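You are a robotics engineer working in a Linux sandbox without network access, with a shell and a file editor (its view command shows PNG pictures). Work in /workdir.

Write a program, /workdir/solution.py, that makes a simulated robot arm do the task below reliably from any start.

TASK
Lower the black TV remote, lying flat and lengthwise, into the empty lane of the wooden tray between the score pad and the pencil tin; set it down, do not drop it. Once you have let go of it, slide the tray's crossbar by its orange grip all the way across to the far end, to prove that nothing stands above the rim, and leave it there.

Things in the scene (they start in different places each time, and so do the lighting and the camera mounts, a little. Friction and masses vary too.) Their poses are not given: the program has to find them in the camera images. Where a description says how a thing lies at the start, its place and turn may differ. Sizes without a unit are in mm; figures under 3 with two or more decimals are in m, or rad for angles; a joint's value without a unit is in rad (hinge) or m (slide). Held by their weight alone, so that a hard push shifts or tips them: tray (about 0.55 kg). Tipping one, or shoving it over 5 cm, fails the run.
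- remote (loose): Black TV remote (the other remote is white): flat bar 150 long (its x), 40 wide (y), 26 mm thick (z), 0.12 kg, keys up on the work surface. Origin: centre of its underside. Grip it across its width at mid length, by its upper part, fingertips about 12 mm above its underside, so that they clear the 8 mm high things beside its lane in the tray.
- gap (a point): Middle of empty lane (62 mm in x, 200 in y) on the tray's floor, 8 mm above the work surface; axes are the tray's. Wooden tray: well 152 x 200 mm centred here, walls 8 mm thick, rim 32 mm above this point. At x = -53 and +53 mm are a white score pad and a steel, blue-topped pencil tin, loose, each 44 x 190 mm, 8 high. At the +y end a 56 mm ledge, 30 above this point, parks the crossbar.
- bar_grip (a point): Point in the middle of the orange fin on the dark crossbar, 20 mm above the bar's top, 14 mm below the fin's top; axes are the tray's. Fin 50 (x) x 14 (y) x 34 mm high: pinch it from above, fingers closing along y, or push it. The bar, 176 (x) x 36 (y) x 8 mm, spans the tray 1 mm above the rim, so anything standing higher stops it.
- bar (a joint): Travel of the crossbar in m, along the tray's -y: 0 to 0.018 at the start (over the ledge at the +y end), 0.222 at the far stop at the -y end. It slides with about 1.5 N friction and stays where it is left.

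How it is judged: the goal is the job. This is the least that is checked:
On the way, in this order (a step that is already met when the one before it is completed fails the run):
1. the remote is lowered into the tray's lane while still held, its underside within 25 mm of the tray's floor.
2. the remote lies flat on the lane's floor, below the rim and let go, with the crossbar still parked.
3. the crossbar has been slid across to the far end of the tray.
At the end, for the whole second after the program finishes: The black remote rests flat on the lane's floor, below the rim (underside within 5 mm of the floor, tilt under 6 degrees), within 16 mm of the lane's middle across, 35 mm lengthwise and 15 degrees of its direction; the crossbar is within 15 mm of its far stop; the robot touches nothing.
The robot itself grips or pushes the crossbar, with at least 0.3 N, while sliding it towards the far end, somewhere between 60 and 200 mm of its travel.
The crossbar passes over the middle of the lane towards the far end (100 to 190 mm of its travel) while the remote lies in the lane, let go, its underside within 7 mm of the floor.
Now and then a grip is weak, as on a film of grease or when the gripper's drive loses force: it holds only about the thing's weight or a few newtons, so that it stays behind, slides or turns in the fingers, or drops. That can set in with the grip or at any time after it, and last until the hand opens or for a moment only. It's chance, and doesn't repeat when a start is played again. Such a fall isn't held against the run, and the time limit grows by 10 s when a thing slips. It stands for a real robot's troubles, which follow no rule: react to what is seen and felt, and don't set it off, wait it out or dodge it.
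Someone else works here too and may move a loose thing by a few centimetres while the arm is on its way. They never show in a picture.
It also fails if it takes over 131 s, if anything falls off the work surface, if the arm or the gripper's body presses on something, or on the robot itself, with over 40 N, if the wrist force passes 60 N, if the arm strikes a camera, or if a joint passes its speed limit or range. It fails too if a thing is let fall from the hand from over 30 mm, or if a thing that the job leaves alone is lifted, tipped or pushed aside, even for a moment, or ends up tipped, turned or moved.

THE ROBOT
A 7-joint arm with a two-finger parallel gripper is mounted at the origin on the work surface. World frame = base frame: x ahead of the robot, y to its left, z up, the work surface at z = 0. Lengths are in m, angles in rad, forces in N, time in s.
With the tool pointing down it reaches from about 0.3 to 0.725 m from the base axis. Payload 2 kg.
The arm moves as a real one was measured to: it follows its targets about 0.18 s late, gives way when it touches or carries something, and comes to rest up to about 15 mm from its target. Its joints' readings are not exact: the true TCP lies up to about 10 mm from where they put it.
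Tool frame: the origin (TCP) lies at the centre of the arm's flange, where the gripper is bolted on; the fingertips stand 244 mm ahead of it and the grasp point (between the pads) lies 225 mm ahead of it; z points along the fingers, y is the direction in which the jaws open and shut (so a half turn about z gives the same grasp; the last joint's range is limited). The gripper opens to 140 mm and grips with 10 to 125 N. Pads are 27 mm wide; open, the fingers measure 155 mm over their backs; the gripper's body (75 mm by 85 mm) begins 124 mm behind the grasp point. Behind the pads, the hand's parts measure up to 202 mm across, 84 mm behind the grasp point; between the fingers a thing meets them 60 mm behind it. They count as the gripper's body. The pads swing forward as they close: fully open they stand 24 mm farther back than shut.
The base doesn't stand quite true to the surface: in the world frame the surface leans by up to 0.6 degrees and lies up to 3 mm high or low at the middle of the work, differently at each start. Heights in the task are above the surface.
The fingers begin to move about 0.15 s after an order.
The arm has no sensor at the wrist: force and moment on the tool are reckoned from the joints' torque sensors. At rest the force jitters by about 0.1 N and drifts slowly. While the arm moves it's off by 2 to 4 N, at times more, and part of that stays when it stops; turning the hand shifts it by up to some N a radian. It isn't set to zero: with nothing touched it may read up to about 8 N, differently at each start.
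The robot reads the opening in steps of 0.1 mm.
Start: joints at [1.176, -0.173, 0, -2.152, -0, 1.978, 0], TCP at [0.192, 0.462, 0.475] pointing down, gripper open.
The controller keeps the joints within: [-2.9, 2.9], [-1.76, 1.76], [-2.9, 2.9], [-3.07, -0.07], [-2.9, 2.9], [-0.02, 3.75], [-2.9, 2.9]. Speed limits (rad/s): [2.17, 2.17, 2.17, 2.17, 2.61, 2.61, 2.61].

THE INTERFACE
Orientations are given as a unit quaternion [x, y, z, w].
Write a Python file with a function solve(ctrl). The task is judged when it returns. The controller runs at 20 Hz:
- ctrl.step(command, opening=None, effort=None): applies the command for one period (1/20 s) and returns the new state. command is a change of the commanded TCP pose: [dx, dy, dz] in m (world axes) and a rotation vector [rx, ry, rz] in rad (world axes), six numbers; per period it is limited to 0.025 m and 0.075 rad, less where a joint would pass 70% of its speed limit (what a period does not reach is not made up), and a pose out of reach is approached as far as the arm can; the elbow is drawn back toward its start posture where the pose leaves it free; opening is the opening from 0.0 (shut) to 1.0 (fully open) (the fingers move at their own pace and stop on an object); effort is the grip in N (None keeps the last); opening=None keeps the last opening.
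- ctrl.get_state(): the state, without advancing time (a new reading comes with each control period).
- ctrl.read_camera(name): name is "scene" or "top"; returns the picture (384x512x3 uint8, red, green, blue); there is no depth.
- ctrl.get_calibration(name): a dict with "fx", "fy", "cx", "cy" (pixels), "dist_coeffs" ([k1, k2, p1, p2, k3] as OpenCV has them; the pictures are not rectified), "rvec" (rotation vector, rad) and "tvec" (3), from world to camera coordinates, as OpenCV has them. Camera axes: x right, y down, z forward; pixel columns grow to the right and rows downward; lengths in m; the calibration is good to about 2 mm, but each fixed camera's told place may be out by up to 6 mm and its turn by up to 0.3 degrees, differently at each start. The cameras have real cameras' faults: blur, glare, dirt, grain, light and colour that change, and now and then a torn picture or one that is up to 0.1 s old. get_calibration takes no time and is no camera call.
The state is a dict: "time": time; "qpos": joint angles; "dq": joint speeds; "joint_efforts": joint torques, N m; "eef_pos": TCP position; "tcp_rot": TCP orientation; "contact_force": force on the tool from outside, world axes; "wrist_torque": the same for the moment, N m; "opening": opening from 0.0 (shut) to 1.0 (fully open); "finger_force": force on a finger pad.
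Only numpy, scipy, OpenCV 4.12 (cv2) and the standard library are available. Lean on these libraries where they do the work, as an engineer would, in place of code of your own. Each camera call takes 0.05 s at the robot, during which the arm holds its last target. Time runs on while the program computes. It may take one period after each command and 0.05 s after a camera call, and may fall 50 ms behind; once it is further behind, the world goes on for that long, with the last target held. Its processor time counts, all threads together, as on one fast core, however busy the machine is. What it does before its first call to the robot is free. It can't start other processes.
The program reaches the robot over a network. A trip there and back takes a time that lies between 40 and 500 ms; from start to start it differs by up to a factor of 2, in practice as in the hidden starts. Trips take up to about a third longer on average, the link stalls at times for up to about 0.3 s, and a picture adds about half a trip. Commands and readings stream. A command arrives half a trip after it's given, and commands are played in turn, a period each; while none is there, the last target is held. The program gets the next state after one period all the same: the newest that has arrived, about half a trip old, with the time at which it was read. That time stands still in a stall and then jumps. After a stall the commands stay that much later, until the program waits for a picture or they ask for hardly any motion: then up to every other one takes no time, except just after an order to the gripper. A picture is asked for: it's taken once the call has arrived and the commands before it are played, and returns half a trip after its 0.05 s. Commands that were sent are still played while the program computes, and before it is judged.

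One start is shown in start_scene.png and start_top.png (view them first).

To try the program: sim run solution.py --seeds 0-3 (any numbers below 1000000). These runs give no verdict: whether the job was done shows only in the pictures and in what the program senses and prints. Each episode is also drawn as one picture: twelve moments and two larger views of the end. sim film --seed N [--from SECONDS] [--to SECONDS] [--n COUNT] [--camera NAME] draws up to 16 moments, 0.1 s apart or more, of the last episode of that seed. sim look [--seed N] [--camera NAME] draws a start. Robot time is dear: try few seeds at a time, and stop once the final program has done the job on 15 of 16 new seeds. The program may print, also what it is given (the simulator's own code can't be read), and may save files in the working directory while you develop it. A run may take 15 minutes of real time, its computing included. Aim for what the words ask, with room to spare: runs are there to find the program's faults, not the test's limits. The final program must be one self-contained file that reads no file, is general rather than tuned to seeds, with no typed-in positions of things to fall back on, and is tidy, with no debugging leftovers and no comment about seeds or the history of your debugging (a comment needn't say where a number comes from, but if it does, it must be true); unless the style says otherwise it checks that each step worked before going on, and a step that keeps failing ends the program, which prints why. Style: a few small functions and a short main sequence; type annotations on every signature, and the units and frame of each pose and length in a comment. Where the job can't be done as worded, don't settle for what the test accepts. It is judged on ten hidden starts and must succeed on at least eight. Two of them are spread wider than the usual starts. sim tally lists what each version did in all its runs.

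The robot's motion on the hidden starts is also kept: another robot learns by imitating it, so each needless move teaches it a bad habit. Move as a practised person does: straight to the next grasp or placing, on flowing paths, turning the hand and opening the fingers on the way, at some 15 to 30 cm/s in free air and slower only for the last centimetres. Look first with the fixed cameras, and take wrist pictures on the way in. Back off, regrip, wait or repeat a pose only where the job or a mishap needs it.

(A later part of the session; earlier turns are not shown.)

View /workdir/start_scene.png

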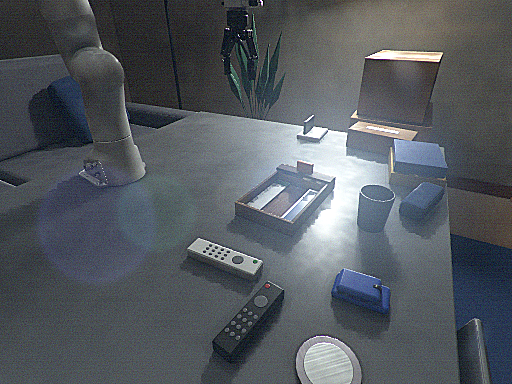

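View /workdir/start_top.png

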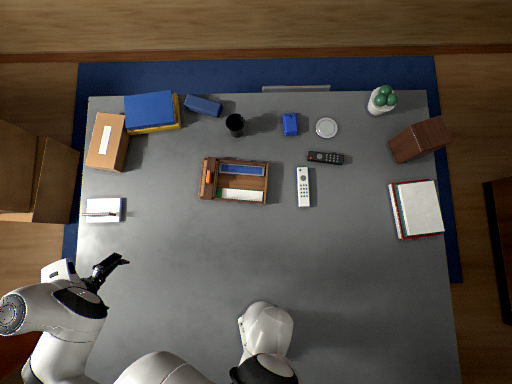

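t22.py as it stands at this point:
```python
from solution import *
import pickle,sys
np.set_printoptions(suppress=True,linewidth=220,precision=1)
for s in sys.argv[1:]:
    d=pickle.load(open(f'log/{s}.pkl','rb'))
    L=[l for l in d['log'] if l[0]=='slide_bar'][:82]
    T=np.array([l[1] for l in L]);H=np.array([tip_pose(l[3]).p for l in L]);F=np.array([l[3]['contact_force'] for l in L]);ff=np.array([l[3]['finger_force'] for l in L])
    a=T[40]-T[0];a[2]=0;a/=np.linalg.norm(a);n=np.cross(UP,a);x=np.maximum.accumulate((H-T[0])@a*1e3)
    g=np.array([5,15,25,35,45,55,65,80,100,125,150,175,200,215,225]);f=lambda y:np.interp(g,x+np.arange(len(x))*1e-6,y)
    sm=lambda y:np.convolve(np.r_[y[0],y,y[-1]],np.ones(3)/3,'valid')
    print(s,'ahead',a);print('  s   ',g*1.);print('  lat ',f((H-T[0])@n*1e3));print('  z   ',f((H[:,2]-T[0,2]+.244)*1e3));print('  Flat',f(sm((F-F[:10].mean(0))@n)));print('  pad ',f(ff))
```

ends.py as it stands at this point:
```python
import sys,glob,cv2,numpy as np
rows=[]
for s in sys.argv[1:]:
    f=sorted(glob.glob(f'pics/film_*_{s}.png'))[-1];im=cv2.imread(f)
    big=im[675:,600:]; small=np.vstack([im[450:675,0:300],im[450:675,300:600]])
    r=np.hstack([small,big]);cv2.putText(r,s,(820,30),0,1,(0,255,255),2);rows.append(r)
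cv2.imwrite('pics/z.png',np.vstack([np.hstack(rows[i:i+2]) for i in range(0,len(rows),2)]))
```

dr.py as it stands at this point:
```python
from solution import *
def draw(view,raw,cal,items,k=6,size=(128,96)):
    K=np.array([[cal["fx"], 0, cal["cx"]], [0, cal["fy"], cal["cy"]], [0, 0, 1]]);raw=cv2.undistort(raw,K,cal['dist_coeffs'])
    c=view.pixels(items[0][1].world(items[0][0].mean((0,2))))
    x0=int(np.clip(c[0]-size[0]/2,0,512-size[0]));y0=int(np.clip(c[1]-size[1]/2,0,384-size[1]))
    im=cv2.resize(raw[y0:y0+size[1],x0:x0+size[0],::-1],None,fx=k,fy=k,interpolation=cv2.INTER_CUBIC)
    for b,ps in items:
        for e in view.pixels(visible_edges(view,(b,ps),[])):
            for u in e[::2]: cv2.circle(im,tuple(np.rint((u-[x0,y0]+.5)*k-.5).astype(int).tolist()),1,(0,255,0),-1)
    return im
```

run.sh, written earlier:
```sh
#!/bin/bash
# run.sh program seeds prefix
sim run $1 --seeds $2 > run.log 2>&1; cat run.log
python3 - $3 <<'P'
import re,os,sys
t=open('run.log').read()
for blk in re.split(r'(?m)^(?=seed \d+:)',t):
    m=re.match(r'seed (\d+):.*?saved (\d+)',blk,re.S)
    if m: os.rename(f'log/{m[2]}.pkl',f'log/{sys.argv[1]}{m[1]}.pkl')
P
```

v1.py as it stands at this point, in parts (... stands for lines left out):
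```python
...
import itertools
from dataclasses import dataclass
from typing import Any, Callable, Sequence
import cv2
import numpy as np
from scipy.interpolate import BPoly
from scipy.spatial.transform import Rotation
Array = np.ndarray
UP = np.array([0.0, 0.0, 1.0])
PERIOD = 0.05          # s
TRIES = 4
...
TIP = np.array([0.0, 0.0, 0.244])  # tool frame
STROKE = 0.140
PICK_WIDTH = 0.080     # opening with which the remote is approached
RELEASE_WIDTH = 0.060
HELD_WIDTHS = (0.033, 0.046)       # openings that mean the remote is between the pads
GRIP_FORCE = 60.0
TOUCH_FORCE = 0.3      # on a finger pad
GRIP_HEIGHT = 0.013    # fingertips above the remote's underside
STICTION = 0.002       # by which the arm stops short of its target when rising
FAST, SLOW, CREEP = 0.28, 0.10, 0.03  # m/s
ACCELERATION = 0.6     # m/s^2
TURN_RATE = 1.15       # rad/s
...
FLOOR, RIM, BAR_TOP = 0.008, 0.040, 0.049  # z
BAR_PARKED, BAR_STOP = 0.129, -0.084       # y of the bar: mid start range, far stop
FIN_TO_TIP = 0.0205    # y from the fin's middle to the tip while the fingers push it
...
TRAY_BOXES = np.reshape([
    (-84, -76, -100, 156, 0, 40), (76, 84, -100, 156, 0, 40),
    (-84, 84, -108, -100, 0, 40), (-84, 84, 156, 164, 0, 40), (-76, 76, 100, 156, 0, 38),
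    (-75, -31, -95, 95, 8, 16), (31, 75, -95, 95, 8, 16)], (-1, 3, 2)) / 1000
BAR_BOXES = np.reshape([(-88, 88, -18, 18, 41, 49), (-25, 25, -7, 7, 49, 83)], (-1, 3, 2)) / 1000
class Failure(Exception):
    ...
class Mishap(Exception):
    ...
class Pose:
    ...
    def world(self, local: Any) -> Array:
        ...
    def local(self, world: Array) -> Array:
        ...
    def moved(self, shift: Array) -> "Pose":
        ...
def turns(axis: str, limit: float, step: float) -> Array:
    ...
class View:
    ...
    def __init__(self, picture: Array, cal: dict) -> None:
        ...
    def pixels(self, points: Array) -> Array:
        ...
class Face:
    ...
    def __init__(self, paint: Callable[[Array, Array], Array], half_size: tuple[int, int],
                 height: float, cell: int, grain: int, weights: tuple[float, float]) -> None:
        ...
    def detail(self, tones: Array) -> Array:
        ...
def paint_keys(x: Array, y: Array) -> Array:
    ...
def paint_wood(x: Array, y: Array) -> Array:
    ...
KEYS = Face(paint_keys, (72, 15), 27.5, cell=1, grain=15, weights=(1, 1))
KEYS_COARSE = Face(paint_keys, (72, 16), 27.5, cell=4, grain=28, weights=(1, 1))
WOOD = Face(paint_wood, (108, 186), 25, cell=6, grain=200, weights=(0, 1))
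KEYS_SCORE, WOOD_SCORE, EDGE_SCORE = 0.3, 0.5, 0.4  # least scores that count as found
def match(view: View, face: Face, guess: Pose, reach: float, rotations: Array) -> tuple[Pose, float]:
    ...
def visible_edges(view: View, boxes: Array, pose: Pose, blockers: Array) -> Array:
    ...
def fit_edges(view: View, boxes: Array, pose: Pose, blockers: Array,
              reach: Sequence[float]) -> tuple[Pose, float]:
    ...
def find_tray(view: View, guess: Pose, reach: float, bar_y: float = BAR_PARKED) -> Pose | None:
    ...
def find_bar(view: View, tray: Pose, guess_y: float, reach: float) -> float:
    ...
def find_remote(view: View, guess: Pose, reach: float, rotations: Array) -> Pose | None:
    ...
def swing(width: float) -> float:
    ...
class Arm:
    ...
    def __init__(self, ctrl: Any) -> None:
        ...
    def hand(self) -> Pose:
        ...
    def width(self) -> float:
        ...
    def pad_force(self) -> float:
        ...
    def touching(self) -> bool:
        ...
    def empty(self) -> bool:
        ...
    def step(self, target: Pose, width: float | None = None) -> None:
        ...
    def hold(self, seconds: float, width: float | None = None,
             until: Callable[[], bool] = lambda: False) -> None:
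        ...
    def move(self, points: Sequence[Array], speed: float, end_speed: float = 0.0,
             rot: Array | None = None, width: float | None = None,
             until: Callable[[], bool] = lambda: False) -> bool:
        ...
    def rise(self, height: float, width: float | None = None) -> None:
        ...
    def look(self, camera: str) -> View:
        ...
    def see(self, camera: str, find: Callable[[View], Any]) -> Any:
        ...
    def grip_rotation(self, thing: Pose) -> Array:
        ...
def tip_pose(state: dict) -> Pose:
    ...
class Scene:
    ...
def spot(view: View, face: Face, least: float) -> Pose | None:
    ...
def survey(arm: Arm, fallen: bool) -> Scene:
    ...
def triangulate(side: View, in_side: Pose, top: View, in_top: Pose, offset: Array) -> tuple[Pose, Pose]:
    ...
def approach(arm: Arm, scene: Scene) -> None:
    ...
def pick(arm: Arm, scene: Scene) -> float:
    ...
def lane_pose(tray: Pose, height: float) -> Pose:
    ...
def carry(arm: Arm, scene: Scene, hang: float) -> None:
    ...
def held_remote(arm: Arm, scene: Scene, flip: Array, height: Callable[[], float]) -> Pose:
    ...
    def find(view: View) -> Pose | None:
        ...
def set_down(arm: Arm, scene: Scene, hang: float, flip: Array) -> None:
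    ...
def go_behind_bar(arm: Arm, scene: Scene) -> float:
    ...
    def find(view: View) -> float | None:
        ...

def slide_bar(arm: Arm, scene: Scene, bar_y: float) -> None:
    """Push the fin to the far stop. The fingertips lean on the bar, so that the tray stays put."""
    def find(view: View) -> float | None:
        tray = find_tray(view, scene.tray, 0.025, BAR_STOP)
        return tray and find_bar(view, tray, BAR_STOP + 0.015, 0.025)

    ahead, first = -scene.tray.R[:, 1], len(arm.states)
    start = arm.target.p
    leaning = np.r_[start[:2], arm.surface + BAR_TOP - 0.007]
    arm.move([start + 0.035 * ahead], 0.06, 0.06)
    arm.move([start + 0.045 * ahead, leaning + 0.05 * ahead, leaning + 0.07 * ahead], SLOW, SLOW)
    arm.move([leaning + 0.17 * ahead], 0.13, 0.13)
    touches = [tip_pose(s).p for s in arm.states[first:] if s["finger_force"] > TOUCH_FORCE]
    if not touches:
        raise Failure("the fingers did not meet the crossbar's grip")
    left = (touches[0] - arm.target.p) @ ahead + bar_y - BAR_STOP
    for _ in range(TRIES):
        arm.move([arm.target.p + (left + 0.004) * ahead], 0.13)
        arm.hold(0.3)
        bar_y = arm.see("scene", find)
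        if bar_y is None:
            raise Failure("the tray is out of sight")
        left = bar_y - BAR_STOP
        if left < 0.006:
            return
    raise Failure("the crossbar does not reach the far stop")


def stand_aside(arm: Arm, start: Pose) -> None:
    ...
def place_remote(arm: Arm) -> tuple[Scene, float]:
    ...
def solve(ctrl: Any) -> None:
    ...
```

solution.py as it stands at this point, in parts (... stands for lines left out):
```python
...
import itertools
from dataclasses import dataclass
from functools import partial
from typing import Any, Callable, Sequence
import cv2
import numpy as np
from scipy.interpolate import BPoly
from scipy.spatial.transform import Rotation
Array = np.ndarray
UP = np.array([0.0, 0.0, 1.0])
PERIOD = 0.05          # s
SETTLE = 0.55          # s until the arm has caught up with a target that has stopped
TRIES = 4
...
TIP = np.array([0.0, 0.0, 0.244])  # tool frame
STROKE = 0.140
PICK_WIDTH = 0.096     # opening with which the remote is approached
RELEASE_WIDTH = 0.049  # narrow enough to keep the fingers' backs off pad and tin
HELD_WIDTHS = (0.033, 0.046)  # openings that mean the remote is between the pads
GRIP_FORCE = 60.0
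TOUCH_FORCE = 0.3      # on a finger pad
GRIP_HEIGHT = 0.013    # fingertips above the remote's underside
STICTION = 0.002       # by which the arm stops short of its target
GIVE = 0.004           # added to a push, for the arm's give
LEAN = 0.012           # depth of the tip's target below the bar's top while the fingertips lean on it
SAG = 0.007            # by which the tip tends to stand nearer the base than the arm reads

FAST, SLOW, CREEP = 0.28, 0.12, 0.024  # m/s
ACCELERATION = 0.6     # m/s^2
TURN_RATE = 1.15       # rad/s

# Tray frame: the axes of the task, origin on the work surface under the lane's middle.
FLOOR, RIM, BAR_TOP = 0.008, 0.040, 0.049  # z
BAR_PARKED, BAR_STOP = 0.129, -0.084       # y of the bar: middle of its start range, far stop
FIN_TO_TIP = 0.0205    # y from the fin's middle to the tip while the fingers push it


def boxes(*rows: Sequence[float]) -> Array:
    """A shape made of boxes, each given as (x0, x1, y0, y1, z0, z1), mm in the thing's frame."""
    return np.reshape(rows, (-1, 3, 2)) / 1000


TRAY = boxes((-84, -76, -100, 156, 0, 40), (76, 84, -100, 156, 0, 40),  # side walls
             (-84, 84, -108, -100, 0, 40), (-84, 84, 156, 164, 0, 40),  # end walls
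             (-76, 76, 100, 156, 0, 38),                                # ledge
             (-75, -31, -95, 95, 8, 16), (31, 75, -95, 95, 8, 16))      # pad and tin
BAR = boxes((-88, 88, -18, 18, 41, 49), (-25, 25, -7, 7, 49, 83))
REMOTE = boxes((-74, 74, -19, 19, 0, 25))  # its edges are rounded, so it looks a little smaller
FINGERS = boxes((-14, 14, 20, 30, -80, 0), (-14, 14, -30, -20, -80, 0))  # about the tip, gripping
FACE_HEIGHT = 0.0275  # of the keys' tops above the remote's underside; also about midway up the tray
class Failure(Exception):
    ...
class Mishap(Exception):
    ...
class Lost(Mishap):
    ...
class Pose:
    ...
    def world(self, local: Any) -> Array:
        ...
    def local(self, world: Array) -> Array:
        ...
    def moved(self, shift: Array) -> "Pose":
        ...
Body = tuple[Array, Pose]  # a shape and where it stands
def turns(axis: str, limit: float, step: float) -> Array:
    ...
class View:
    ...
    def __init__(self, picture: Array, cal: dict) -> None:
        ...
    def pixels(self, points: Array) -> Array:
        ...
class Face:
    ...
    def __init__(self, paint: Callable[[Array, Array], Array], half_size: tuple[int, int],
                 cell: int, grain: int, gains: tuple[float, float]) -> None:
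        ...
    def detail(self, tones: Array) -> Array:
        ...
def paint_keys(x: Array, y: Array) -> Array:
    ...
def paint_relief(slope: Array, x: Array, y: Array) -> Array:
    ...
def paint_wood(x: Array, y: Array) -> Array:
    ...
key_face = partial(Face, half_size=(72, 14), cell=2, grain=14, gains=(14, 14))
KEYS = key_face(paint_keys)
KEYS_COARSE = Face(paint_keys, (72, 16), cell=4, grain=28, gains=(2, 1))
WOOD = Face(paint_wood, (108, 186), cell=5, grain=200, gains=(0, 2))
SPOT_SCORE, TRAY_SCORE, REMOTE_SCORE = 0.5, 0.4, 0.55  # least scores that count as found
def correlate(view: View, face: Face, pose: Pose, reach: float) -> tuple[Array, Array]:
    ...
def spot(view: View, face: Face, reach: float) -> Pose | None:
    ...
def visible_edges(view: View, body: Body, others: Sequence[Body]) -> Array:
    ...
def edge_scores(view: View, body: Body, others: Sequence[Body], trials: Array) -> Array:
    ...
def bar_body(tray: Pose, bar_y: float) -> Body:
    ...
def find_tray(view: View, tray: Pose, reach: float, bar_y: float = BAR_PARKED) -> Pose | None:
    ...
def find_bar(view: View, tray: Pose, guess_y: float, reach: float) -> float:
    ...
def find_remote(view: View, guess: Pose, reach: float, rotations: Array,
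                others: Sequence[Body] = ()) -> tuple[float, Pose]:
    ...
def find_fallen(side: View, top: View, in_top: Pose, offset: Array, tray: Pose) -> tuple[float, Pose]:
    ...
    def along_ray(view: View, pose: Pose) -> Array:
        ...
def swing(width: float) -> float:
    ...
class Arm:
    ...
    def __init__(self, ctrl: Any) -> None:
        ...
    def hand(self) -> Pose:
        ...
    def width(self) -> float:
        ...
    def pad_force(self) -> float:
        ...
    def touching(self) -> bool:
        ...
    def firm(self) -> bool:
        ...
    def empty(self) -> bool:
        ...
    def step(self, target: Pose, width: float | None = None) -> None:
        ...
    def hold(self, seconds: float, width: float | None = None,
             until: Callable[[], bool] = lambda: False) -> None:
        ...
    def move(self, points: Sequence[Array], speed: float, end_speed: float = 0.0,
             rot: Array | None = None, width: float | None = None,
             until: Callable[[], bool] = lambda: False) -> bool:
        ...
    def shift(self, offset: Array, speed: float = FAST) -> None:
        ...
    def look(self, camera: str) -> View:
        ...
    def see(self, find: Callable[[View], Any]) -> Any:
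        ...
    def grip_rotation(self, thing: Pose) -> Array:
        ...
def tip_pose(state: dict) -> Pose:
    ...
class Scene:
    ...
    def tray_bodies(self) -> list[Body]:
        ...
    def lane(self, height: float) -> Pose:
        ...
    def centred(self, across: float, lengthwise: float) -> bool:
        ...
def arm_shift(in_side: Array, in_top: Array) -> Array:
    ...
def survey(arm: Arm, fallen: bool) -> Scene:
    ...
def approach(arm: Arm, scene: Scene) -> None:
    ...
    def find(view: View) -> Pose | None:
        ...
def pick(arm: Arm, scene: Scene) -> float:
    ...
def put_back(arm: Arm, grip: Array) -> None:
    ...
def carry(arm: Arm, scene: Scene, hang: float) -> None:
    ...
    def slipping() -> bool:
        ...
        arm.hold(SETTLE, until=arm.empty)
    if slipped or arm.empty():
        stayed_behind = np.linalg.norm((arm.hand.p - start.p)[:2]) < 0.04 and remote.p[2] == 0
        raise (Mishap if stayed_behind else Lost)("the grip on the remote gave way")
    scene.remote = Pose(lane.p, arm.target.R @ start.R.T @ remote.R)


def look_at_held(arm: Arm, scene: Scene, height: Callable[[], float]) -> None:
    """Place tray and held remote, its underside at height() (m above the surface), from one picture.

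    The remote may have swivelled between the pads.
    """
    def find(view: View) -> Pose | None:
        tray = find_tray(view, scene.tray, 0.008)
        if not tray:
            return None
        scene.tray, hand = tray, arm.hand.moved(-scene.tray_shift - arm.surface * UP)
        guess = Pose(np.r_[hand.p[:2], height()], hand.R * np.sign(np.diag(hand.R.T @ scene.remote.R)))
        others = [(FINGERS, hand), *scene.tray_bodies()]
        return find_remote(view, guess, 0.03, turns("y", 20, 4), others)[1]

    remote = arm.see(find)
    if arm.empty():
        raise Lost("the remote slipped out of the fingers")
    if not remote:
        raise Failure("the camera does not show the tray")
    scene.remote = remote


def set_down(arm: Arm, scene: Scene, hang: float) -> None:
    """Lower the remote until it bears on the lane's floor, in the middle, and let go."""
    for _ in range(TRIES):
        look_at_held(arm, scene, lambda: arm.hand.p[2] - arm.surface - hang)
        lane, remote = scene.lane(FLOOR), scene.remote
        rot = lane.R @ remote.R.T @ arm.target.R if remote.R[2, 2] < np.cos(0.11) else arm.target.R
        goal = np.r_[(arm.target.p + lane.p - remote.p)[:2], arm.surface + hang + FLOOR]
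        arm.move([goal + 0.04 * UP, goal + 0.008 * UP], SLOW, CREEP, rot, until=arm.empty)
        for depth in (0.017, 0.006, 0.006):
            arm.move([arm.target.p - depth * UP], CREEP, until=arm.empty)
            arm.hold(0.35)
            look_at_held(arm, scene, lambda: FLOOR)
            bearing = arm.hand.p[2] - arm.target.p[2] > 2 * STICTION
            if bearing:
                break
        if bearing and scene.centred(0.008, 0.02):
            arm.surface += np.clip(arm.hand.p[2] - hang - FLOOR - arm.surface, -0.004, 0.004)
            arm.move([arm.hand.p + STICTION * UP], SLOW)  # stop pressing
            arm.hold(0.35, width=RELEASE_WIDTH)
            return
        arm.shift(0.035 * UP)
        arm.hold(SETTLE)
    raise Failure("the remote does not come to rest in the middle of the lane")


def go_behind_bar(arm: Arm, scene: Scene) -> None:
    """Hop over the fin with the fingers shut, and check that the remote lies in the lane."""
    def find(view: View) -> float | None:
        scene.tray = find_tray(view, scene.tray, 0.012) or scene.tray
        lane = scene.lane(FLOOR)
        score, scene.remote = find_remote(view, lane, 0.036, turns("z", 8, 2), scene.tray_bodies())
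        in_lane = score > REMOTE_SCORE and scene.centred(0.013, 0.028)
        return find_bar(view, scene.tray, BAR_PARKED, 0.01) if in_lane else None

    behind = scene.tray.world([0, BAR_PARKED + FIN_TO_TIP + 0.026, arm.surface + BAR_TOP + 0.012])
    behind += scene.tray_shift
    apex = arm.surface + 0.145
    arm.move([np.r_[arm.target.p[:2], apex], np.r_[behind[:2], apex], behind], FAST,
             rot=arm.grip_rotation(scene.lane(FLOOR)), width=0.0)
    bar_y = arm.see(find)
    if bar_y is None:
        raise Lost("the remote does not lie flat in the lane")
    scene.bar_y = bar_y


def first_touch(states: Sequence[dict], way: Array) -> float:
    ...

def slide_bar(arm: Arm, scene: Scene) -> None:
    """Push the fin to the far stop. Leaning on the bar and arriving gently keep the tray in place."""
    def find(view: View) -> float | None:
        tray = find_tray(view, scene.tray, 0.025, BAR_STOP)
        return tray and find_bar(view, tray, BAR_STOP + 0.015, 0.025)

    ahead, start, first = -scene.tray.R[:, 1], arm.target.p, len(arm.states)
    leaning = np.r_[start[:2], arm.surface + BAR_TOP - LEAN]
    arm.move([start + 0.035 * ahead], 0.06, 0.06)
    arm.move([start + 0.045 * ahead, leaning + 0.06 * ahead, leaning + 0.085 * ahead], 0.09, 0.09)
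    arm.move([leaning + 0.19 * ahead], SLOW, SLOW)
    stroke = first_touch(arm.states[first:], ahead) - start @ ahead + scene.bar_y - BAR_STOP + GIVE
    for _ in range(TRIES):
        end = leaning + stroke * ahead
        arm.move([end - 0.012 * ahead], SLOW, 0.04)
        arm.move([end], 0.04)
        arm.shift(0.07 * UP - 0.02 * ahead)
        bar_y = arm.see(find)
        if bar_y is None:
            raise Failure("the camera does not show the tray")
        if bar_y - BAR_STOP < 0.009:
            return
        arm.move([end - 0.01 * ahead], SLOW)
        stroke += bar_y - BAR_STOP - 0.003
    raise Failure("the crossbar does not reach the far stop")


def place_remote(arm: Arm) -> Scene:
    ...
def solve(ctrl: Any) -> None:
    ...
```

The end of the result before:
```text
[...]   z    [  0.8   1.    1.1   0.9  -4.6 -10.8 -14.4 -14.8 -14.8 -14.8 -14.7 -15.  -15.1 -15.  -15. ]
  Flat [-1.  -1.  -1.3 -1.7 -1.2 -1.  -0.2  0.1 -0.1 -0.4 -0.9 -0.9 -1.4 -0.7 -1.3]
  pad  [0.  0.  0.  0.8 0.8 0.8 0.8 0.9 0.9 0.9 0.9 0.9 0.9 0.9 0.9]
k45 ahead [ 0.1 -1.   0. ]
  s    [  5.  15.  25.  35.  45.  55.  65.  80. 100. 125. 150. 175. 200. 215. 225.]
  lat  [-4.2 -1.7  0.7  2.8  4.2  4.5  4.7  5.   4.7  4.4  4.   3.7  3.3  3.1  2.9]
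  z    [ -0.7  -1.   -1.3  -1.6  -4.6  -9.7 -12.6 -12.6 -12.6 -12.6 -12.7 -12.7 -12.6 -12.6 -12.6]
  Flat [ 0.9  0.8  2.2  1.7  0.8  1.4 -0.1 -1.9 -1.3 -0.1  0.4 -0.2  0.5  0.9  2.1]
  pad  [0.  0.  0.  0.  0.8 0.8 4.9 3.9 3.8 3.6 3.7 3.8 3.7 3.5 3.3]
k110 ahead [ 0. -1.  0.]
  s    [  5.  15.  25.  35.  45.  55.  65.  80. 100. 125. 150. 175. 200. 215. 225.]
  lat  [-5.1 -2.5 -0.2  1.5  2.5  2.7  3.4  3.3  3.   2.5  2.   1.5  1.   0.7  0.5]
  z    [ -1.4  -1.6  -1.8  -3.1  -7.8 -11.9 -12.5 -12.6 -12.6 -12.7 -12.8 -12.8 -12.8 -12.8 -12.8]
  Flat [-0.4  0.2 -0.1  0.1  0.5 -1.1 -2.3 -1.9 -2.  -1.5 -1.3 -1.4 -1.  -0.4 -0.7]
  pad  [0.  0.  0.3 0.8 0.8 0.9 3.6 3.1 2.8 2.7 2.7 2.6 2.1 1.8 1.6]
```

```bash
cd /workdir && python3 - <<'P'
s=open('solution.py').read()
def rep(a,b):
    global s
    assert s.count(a)==1,(s.count(a),a)
    s=s.replace(a,b)
rep("BAR_PARKED + FIN_TO_TIP + 0.026,","BAR_PARKED + FIN_TO_TIP + RUN_UP,")
rep('''FIN_TO_TIP = 0.0205    # y from the fin's middle to the tip while the fingers push it
''','''FIN_TO_TIP = 0.0205    # y from the fin's middle to the tip while the fingers push it
RUN_UP = 0.044         # y: free travel before the fin, in which the arm's sideways play is taken up
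''')
rep('''    ahead, start, first = -scene.tray.R[:, 1], arm.target.p, len(arm.states)
    leaning = np.r_[start[:2], arm.surface + BAR_TOP - LEAN]
    arm.move([start + 0.035 * ahead], 0.06, 0.06)
    arm.move([start + 0.045 * ahead, leaning + 0.06 * ahead, leaning + 0.085 * ahead], 0.09, 0.09)
    arm.move([leaning + 0.19 * ahead], SLOW, SLOW)
    stroke = first_touch(arm.states[first:], ahead) - start @ ahead + scene.bar_y - BAR_STOP + GIVE
''','''    ahead, first = -scene.tray.R[:, 1], len(arm.states)
    fin = arm.target.p + RUN_UP * ahead
    leaning = np.r_[fin[:2], arm.surface + BAR_TOP - LEAN]
    arm.move([fin + 0.007 * ahead], 0.06, 0.06)
    arm.move([fin + 0.017 * ahead, leaning + 0.032 * ahead, leaning + 0.057 * ahead], 0.08, 0.08)
    arm.move([leaning + 0.165 * ahead], SLOW, SLOW)
    stroke = first_touch(arm.states[first:], ahead) - fin @ ahead + scene.bar_y - BAR_STOP + GIVE
''')
rep("GIVE = 0.004 ","GIVE = 0.005 ")
open('solution.py','w').write(s)
P
cat solution.py rec_tail.py > dev.py; ./run.sh dev.py 44,107,114 n | grep -vE 'held|pick|approach|saved|drawn'; sim tally | tail -2; sed -i 's/\[:82\]/[:90]/' t22.py; python3 t22.py n107 n44 n114
```

```text
seed 44: ran (26.26 s, 1.49 s of it while the program computed)
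  peaks (forces smoothed over 0.04 s; joint_speed as a share of its limit): {'wrist_N': 21.43, 'joint_speed': 0.58}
  printed:
    1.1 survey [540.1 123.    0.   19.    0. ] [ 459.8 -267.2    0.   162.     0. ] [6.2 1.  0. ] [ 5.7 -1.3  0. ]
    19.8 behind bar 120.0 remote [ 2. -6.  8.] [108.8   0. ] score 1.22 tray [539.9 123.5  18.8]
    24.7 bar at -76.5 tray [541.6 121.5  18.2]
    Done: the remote lies in the lane and the crossbar is at the far end.
seed 107: ran (26.81 s, 1.48 s of it while the program computed)
  peaks (forces smoothed over 0.04 s; joint_speed as a share of its limit): {'wrist_N': 17.16, 'joint_speed': 0.34}
  printed:
    1.3 survey [514.8 122.9   0.    9.6   0. ] [ 537.4 -214.4    0.   -63.     0. ] [2.4 1.4 0. ] [ 4.7 -3.5  0. ]
    20.4 behind bar 133.5 remote [ 2. -4.  8.] [-80.5   0. ] score 1.52 tray [515.3 122.8   9.5]
    25.2 bar at -78.5 tray [515.4 121.9   9.4]
    Done: the remote lies in the lane and the crossbar is at the far end.
seed 114: ran (24.32 s, 1.48 s of it while the program computed)
  peaks (forces smoothed over 0.04 s; joint_speed as a share of its limit): {'wrist_N': 15.5, 'joint_speed': 0.6}
  printed:
    0.9 survey [554.6  41.2   0.    8.1   0. ] [ 484.2 -281.     0.   -21.     0. ] [ 5.7 -8.6  0. ] [  6.6 -10.3   0. ]
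    18.0 behind bar 138.5 remote [ 4. -2.  8.] [-81.8   0. ] score 1.49 tray [554.7  40.7   8.2]
    22.8 bar at -81.5 tray [554.4  39.2   7. ]
    Done: the remote lies in the lane and the crossbar is at the far end.
3 run
version 23, dev.py: 3 runs, on seeds 44,107,114; peak wrist force 21 N, highest fall 0 mm, largest shift of a thing to be left alone 4 mm
The program as it stands hasn't run.
n107 ahead [ 0.2 -1.   0. ]
  s    [  5.  15.  25.  35.  45.  55.  65.  80. 100. 125. 150. 175. 200. 215. 225.]
  lat  [-5.  -1.   2.6  4.1  4.2  5.2  5.6  6.1  5.9  5.6  5.3  4.9  4.6  4.4  4.2]
  z    [ -0.7  -1.1  -1.4  -2.2  -2.7  -6.  -11.1 -12.3 -12.4 -12.3 -12.3 -12.2 -12.2 -12.1 -12.1]
  Flat [ 0.2  0.1  0.4 -1.  -0.2 -0.   0.5 -1.6 -2.  -2.3 -2.1 -2.5 -3.1 -2.4 -1.5]
  pad  [0.  0.  0.  0.8 0.8 0.8 0.8 4.4 4.7 4.7 4.8 4.8 4.8 4.8 4.8]
n44 ahead [ 0.3 -0.9  0. ]
  s    [  5.  15.  25.  35.  45.  55.  65.  80. 100. 125. 150. 175. 200. 215. 225.]
  lat  [-5.3 -3.2 -1.3  0.5  2.1  3.2  3.6  3.1  4.3  4.9  4.9  4.2  3.6  3.2  2.9]
  z    [ -2.   -2.3  -2.6  -2.8  -3.   -4.   -7.8 -13.6 -14.9 -14.7 -14.5 -14.2 -13.8 -13.7 -13.6]
  Flat [-0.8 -0.4 -0.4 -0.  -1.2 -0.4 -0.2 -0.7 -3.4 -3.6 -3.  -1.   0.5  1.1  1.2]
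  pad  [0.  0.  0.  0.  0.  0.8 0.8 1.2 4.4 4.4 4.5 3.6 1.7 1.7 1.9]
n114 ahead [ 0.1 -1.   0. ]
  s    [  5.  15.  25.  35.  45.  55.  65.  80. 100. 125. 150. 175. 200. 215. 225.]
  lat  [-4.  -1.7  0.5  2.4  3.9  4.6  4.6  3.8  4.8  5.   4.7  4.1  3.5  3.1  2.8]
  z    [ -2.2  -2.5  -2.7  -2.9  -3.1  -5.6  -9.7 -15.1 -15.8 -15.6 -15.5 -15.3 -15.  -14.9 -14.8]
  Flat [-0.5 -0.1  0.1  0.6 -0.4  0.3  0.6  0.1 -2.1 -2.2 -2.9 -1.8  0.9  1.5  2. ]
  pad  [0.  0.  0.  0.  0.8 0.8 0.8 0.9 4.  4.  4.  3.4 1.2 1.4 1.5]
```

```bash
cd /workdir && sed -i 's/^GIVE = 0.005 /GIVE = 0.006 /' solution.py && awk 'length>110' solution.py; sed -n 18,48p solution.py; sed -n '/^def first_touch/,$p' solution.py; md5sum solution.py; sim run solution.py --seeds 200-203 | grep -v drawn; sim tally | tail -1; python3 ends.py 200 201 202 203
```

View /workdir/pics/z.png

```text
Array = np.ndarray
UP = np.array([0.0, 0.0, 1.0])
PERIOD = 0.05          # s
SETTLE = 0.55          # s until the arm has caught up with a target that has stopped
TRIES = 4

# The hand. Its "tip" is the point on the tool axis where the shut fingertips stand.
TIP = np.array([0.0, 0.0, 0.244])  # tool frame
STROKE = 0.140
PICK_WIDTH = 0.096     # opening with which the remote is approached
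RELEASE_WIDTH = 0.049  # narrow enough to keep the fingers' backs off pad and tin
HELD_WIDTHS = (0.033, 0.046)  # openings that mean the remote is between the pads
GRIP_FORCE = 60.0
TOUCH_FORCE = 0.3      # on a finger pad
GRIP_HEIGHT = 0.013    # fingertips above the remote's underside
STICTION = 0.002       # by which the arm stops short of its target
GIVE = 0.006           # added to a push, for the arm's give
LEAN = 0.012           # depth of the tip's target below the bar's top while the fingertips lean on it
SAG = 0.007            # by which the tip tends to stand nearer the base than the arm reads

FAST, SLOW, CREEP = 0.28, 0.12, 0.024  # m/s
ACCELERATION = 0.6     # m/s^2
TURN_RATE = 1.15       # rad/s

# Tray frame: the axes of the task, origin on the work surface under the lane's middle.
FLOOR, RIM, BAR_TOP = 0.008, 0.040, 0.049  # z
BAR_PARKED, BAR_STOP = 0.129, -0.084       # y of the bar: middle of its start range, far stop
FIN_TO_TIP = 0.0205    # y from the fin's middle to the tip while the fingers push it
RUN_UP = 0.044         # y: free travel before the fin, in which the arm's sideways play is taken up


def first_touch(states: Sequence[dict], way: Array) -> float:
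    """How far (m) along a world direction the tip was when the fingers met the fin.

    The link's stalls leave gaps in the readings; then it errs on the early side.
    """
    for free, met in zip(states, states[1:]):
        if met["finger_force"] > TOUCH_FORCE:
            before, after = tip_pose(free).p @ way, tip_pose(met).p @ way
            return before + min((after - before) / 2, 0.003)
    raise Failure("the fingers did not meet the crossbar's grip")


def slide_bar(arm: Arm, scene: Scene) -> None:
    """Push the fin to the far stop. Leaning on the bar and arriving gently keep the tray in place."""
    def find(view: View) -> float | None:
        tray = find_tray(view, scene.tray, 0.025, BAR_STOP)
        return tray and find_bar(view, tray, BAR_STOP + 0.015, 0.025)

    ahead, first = -scene.tray.R[:, 1], len(arm.states)
    fin = arm.target.p + RUN_UP * ahead
    leaning = np.r_[fin[:2], arm.surface + BAR_TOP - LEAN]
    arm.move([fin + 0.007 * ahead], 0.06, 0.06)
    arm.move([fin + 0.017 * ahead, leaning + 0.032 * ahead, leaning + 0.057 * ahead], 0.08, 0.08)
    arm.move([leaning + 0.165 * ahead], SLOW, SLOW)
    stroke = first_touch(arm.states[first:], ahead) - fin @ ahead + scene.bar_y - BAR_STOP + GIVE
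    for _ in range(TRIES):
        end = leaning + stroke * ahead
        arm.move([end - 0.012 * ahead], SLOW, 0.04)
        arm.move([end], 0.04)
        arm.shift(0.07 * UP - 0.02 * ahead)
        bar_y = arm.see(find)
        if bar_y is None:
            raise Failure("the camera does not show the tray")
        if bar_y - BAR_STOP < 0.009:
            return
        arm.move([end - 0.01 * ahead], SLOW)
        stroke += bar_y - BAR_STOP - 0.003
    raise Failure("the crossbar does not reach the far stop")


def place_remote(arm: Arm) -> Scene:
    """Get the remote into the lane and the hand behind the bar, picking it up again after a mishap."""
    home = arm.target
    scene = survey(arm, fallen=False)
    for tries_left in reversed(range(TRIES)):
        try:
            approach(arm, scene)
            hang = pick(arm, scene)
            carry(arm, scene, hang)
            set_down(arm, scene, hang)
            go_behind_bar(arm, scene)
            return scene
        except Mishap as mishap:
            print(f"Mishap: {mishap}.")
            arm.hold(0.35, width=PICK_WIDTH)
            if tries_left and (isinstance(mishap, Lost) or not scene.clarity):
                arm.move([np.r_[arm.target.p[:2], home.p[2]], home.p], FAST, rot=home.R)  # clear the view
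                scene = survey(arm, fallen=True)
    raise Failure(f"the remote is not in the lane after {TRIES} tries")


def solve(ctrl: Any) -> None:
    arm = Arm(ctrl)
    try:
        scene = place_remote(arm)
        slide_bar(arm, scene)
        print("Done: the remote lies in the lane and the crossbar is at the far end.")
    except Failure as failure:
        print(f"Stopped: {failure}.")
6db3dd14fb0bb69e0215e8daad9b6506  solution.py
seed 200: ran (25.67 s, 1.55 s of it while the program computed)
  peaks (forces smoothed over 0.04 s; joint_speed as a share of its limit): {'wrist_N': 15.97, 'joint_speed': 0.35}
  printed:
    Done: the remote lies in the lane and the crossbar is at the far end.
seed 201: ran (27.82 s, 1.62 s of it while the program computed)
  peaks (forces smoothed over 0.04 s; joint_speed as a share of its limit): {'wrist_N': 19.93, 'joint_speed': 0.58}
  printed:
    Done: the remote lies in the lane and the crossbar is at the far end.
seed 202: ran (27.44 s, 1.6 s of it while the program computed)
  peaks (forces smoothed over 0.04 s; joint_speed as a share of its limit): {'wrist_N': 15.3, 'joint_speed': 0.4}
  printed:
    Done: the remote lies in the lane and the crossbar is at the far end.
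seed 203: ran (9.82 s, 4.11 s of it while the program computed)
  peaks (forces smoothed over 0.04 s; joint_speed as a share of its limit): {'wrist_N': 0.06, 'joint_speed': 0.0}
  printed:
    Stopped: the cameras do not show the tray.
4 run
version 24, solution.py as it stands: 4 runs, on seeds 200-203; peak wrist force 20 N, highest fall 0 mm, largest shift of a thing to be left alone 1 mm
Traceback (most recent call last):
  File "/workdir/ends.py", line 4, in <module>
    f=sorted(glob.glob(f'pics/film_*_{s}.png'))[-1];im=cv2.imread(f)
      ~~~~~~~~~~~~~~~~~~~~~~~~~~~~~~~~~~~~~~~~~^^^^
IndexError: list index out of range
```

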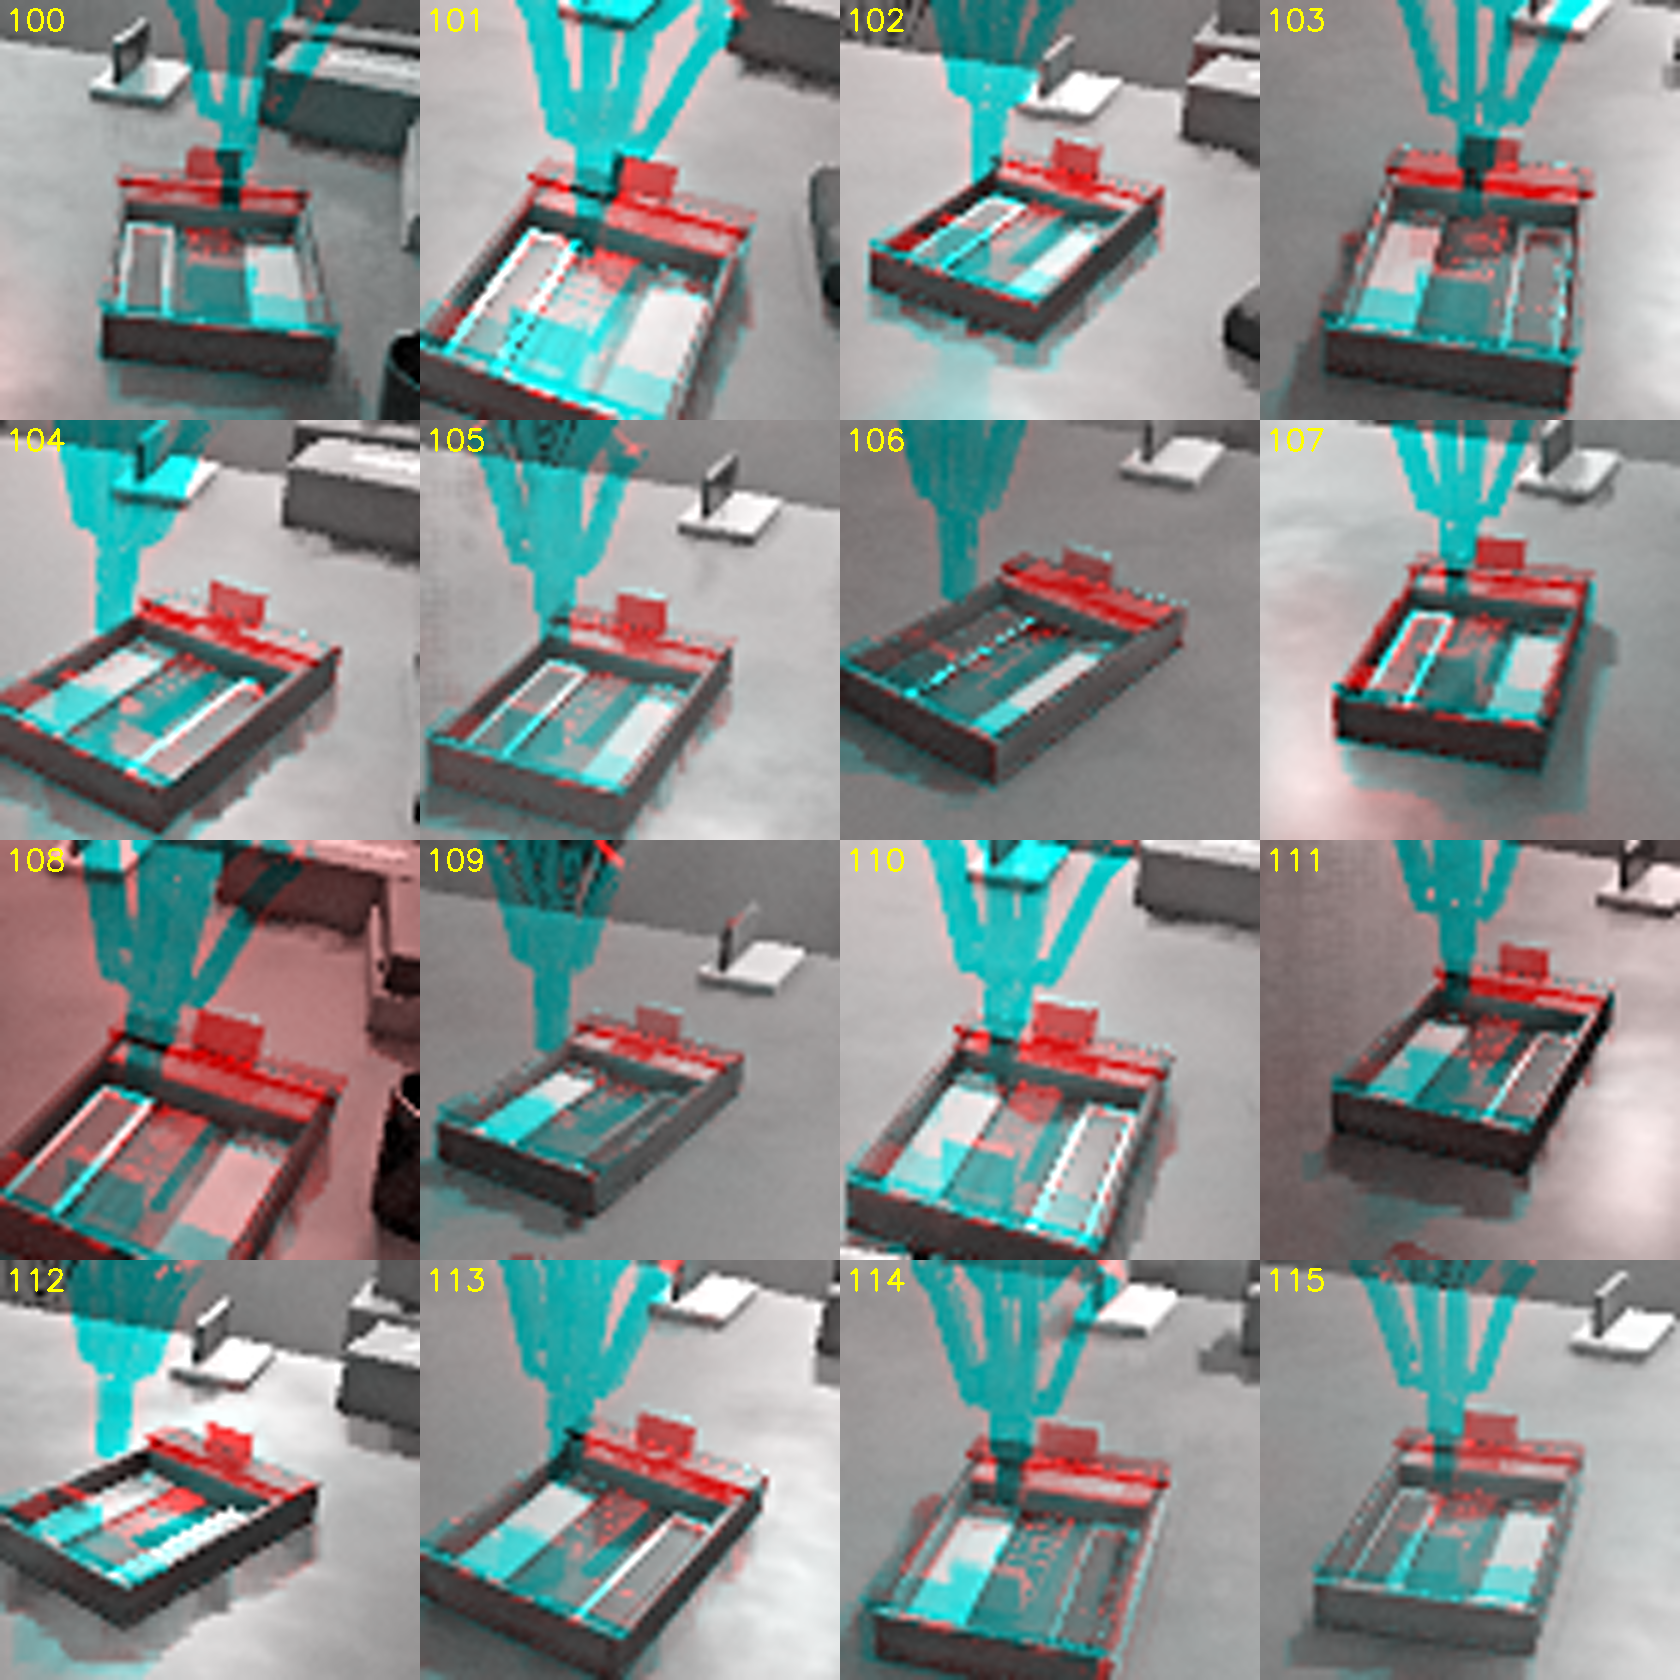

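```bash
cd /workdir && ls -t pics | head -6; cat solution.py rec_tail.py > dev.py; ./run.sh dev.py 203 p; python3 - <<'P'
import pickle,cv2,numpy as np
import solution as S
from solution import *
d=pickle.load(open('log/p203.pkl','rb'));P=d['pics']
S.SPOT_SCORE=0;S.TRAY_SCORE=0
for i in range(0,len(P),2):
    top=View(P[i][2],d['cal']['top']);sc=View(P[i+1][2],d['cal']['scene'])
    t=spot(top,WOOD,.42);r=spot(top,KEYS_COARSE,.55)
    ts=find_tray(sc,t,.025)
    print(t.p,np.degrees(np.arctan2(t.R[1,0],t.R[0,0])),correlate(top,WOOD,t,.005)[1].max(),'edge',ts.p,edge_scores(sc,(TRAY,ts),[bar_body(ts,BAR_PARKED)],np.zeros((1,3))),'remote',r.p,correlate(top,KEYS_COARSE,r,.004)[1].max())
cv2.imwrite('pics/z.png',cv2.resize(np.hstack([P[0][2],P[1][2]])[...,::-1],None,fx=1.8,fy=1.8,interpolation=cv2.INTER_CUBIC))
P
```

View /workdir/pics/z.png

```text
film_87_202.png
film_87_201.png
film_87_200.png
film_83_114.png
film_83_107.png
film_83_44.png
seed 203: ran (9.82 s, 4.12 s of it while the program computed)
  peaks (forces smoothed over 0.04 s; joint_speed as a share of its limit): {'wrist_N': 0.06, 'joint_speed': 0.0}
  printed:
    Stopped: the cameras do not show the tray.
    saved 1139159
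1 run
[0.63289306 0.1358839  0.        ] -9.0 0.83216834 edge [0.64095835 0.1241967  0.        ] [0.27368313] remote [ 0.63409309 -0.26355084  0.        ] 0.81576467
[0.63289306 0.1358839  0.        ] -9.0 0.83160716 edge [0.64095835 0.1241967  0.        ] [0.27381937] remote [ 0.63409309 -0.26355084  0.        ] 0.8178148
[0.63289306 0.1358839  0.        ] -9.0 0.8254329 edge [0.64095835 0.1241967  0.        ] [0.27435227] remote [ 0.63409309 -0.26355084  0.        ] 0.81947535
[0.63289306 0.1358839  0.        ] -9.0 0.8316842 edge [0.64095835 0.1241967  0.        ] [0.27472303] remote [ 0.63409309 -0.26355084  0.        ] 0.8171441
```

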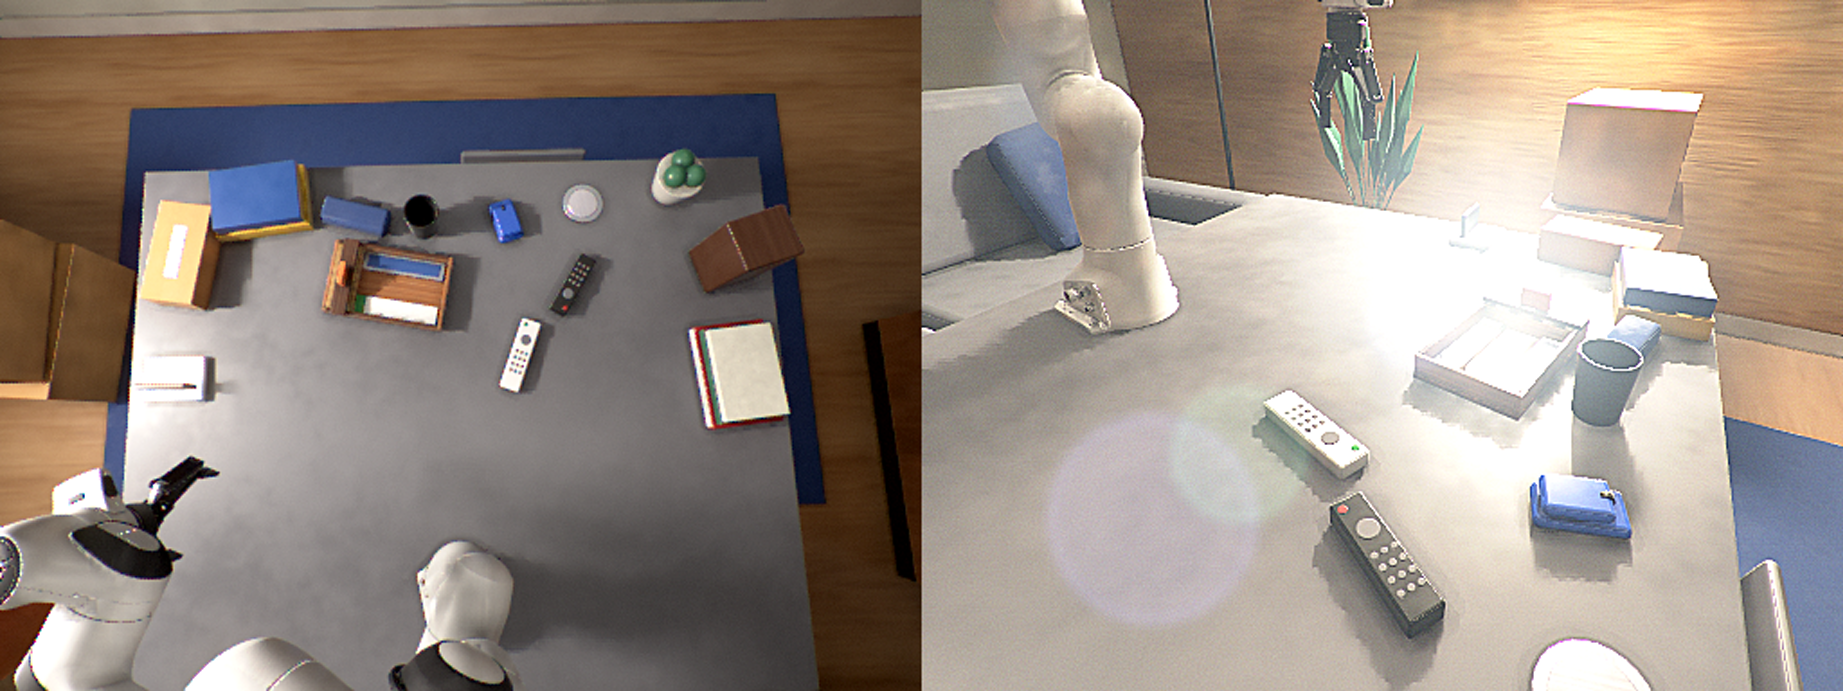

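```bash
cd /workdir && cat > t23.py <<'P'
import pickle,cv2,numpy as np,glob,os
import solution as S
from dr import *
np.set_printoptions(suppress=True,linewidth=200,precision=2)
S.TRAY_SCORE=0
def metric(v,t,by=BAR_PARKED):
    span=.012;axis=np.linspace(-span,span,5)
    tr=np.stack(np.meshgrid(axis,axis,0),-1).reshape(-1,3)
    sc=edge_scores(v,(TRAY,t),[bar_body(t,by)],tr);return sc[12],sc[12]/np.median(sc)
rng=np.random.default_rng(0);R=[]
for f in sorted(glob.glob('log/[defghnp][0-9]*.pkl')):
    d=pickle.load(open(f,'rb'));P=d['pics']
    top=View(P[0][2],d['cal']['top']);sc=View(P[1][2],d['cal']['scene'])
    t=spot(top,WOOD,.42);ts=S.find_tray(sc,t,.025);row=[metric(sc,ts)[1]]
    for tag,n,im,st in P[2:]:
        if tag in('look_at_held','go_behind_bar','slide_bar'):
            v=View(im,d['cal'][n]);by=BAR_STOP if tag=='slide_bar' else BAR_PARKED
            row.append(metric(v,S.find_tray(v,ts,.012,by),by)[1])
    fl=[metric(sc,S.find_tray(sc,t.moved(np.array(s)),.025))[1] for s in([.06,0,0],[0,-.07,0],[-.2,-.1,0])]
    print(os.path.basename(f),'abs %.2f'%metric(sc,ts)[0],np.array(row[:6]),'false',np.array(fl))
d=pickle.load(open('log/p203.pkl','rb'));P=d['pics'];top=View(P[0][2],d['cal']['top']);sc=View(P[1][2],d['cal']['scene'])
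ts=S.find_tray(sc,spot(top,WOOD,.42),.025)
im=(255*(P[1][2]/255)**3).astype(np.uint8)
cv2.imwrite('pics/z.png',np.hstack([draw(sc,im,d['cal']['scene'],[(TRAY,ts)],7,(120,100))]))
P
python3 t23.py
```

View /workdir/pics/z.png

```text
d13.pkl abs 0.73 [1.58 1.55 1.6  1.62 1.45] false [1.41 1.42 1.06]
d14.pkl abs 0.72 [1.51] false [1.26 1.31 1.04]
d15.pkl abs 0.64 [1.36 1.31 1.32 1.34 1.26] false [1.14 1.24 1.05]
d16.pkl abs 0.54 [1.5  1.47 1.49 1.53 1.39] false [1.33 1.22 1.1 ]
e14.pkl abs 0.72 [1.51 1.54 1.51 1.54 1.41] false [1.26 1.31 1.04]
e20.pkl abs 0.81 [1.6  1.48 1.55 1.63 1.45] false [1.18 1.46 1.07]
e21.pkl abs 0.61 [1.52 1.44 1.49 1.57 1.46] false [1.23 1.44 1.1 ]
e22.pkl abs 0.67 [1.53 1.48 1.49 1.5  1.37] false [1.45 1.38 1.05]
e23.pkl abs 0.87 [1.74 1.58 1.68 1.76 1.71] false [1.32 1.48 1.11]
e24.pkl abs 0.88 [1.87 1.77 1.87 1.92 1.49] false [1.41 1.47 1.03]
e25.pkl abs 0.57 [1.48 1.47 1.47 1.46 1.42] false [1.32 1.41 1.11]
e26.pkl abs 0.75 [1.57 1.48 1.48 1.53 1.36] false [1.32 1.33 1.01]
f27.pkl abs 0.71 [1.51 1.51 1.49 1.55 1.54 1.54] false [1.33 1.29 1.05]
f28.pkl abs 0.91 [1.77 1.61 1.63 1.75 1.71] false [1.27 1.57 1.06]
f29.pkl abs 0.44 [1.64 1.57 1.54 1.52 1.5  1.51] false [1.22 1.06 1.02]
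f30.pkl abs 0.69 [1.38 1.33 1.33 1.35 1.38 1.23] false [1.19 1.29 1.06]
f40.pkl abs 0.76 [1.57 1.47 1.5  1.51 1.46] false [1.28 1.3  1.02]
f41.pkl abs 0.85 [1.64 1.62 1.59 1.63 1.43] false [1.41 1.39 1.03]
f42.pkl abs 0.74 [1.68 1.67 1.58 1.74 1.56] false [1.36 1.46 1.02]
f43.pkl abs 0.58 [1.52 1.45 1.47 1.52 1.33] false [1.39 1.24 1.05]
g27.pkl abs 0.71 [1.51 1.48 1.48 1.5  1.37] false [1.33 1.29 1.05]
g28.pkl abs 0.91 [1.77 1.62 1.68 1.77 1.69] false [1.27 1.57 1.06]
g29.pkl abs 0.44 [1.64] false [1.22 1.06 1.02]
g31.pkl abs 0.77 [1.54] false [1.33 1.28 1.07]
h44.pkl abs 0.60 [1.6  1.58 1.56 1.66 1.36] false [1.24 1.34 1.  ]
h45.pkl abs 0.71 [1.4  1.34 1.4  1.43 1.29] false [1.19 1.18 1.03]
h46.pkl abs 0.74 [1.59 1.52 1.6  1.62 1.46] false [1.19 1.47 1.04]
h47.pkl abs 0.73 [1.56 1.72 1.69 1.65 1.43] false [1.33 1.32 1.05]
n107.pkl abs 0.83 [1.6  1.59 1.53 1.57 1.39] false [1.34 1.41 1.02]
n114.pkl abs 0.71 [1.59 1.47 1.54 1.61 1.39] false [1.4  1.23 1.  ]
n44.pkl abs 0.60 [1.6  1.58 1.56 1.64 1.36] false [1.24 1.34 1.  ]
p203.pkl abs 0.27 [1.43] false [1.19 1.18 1.03]
```

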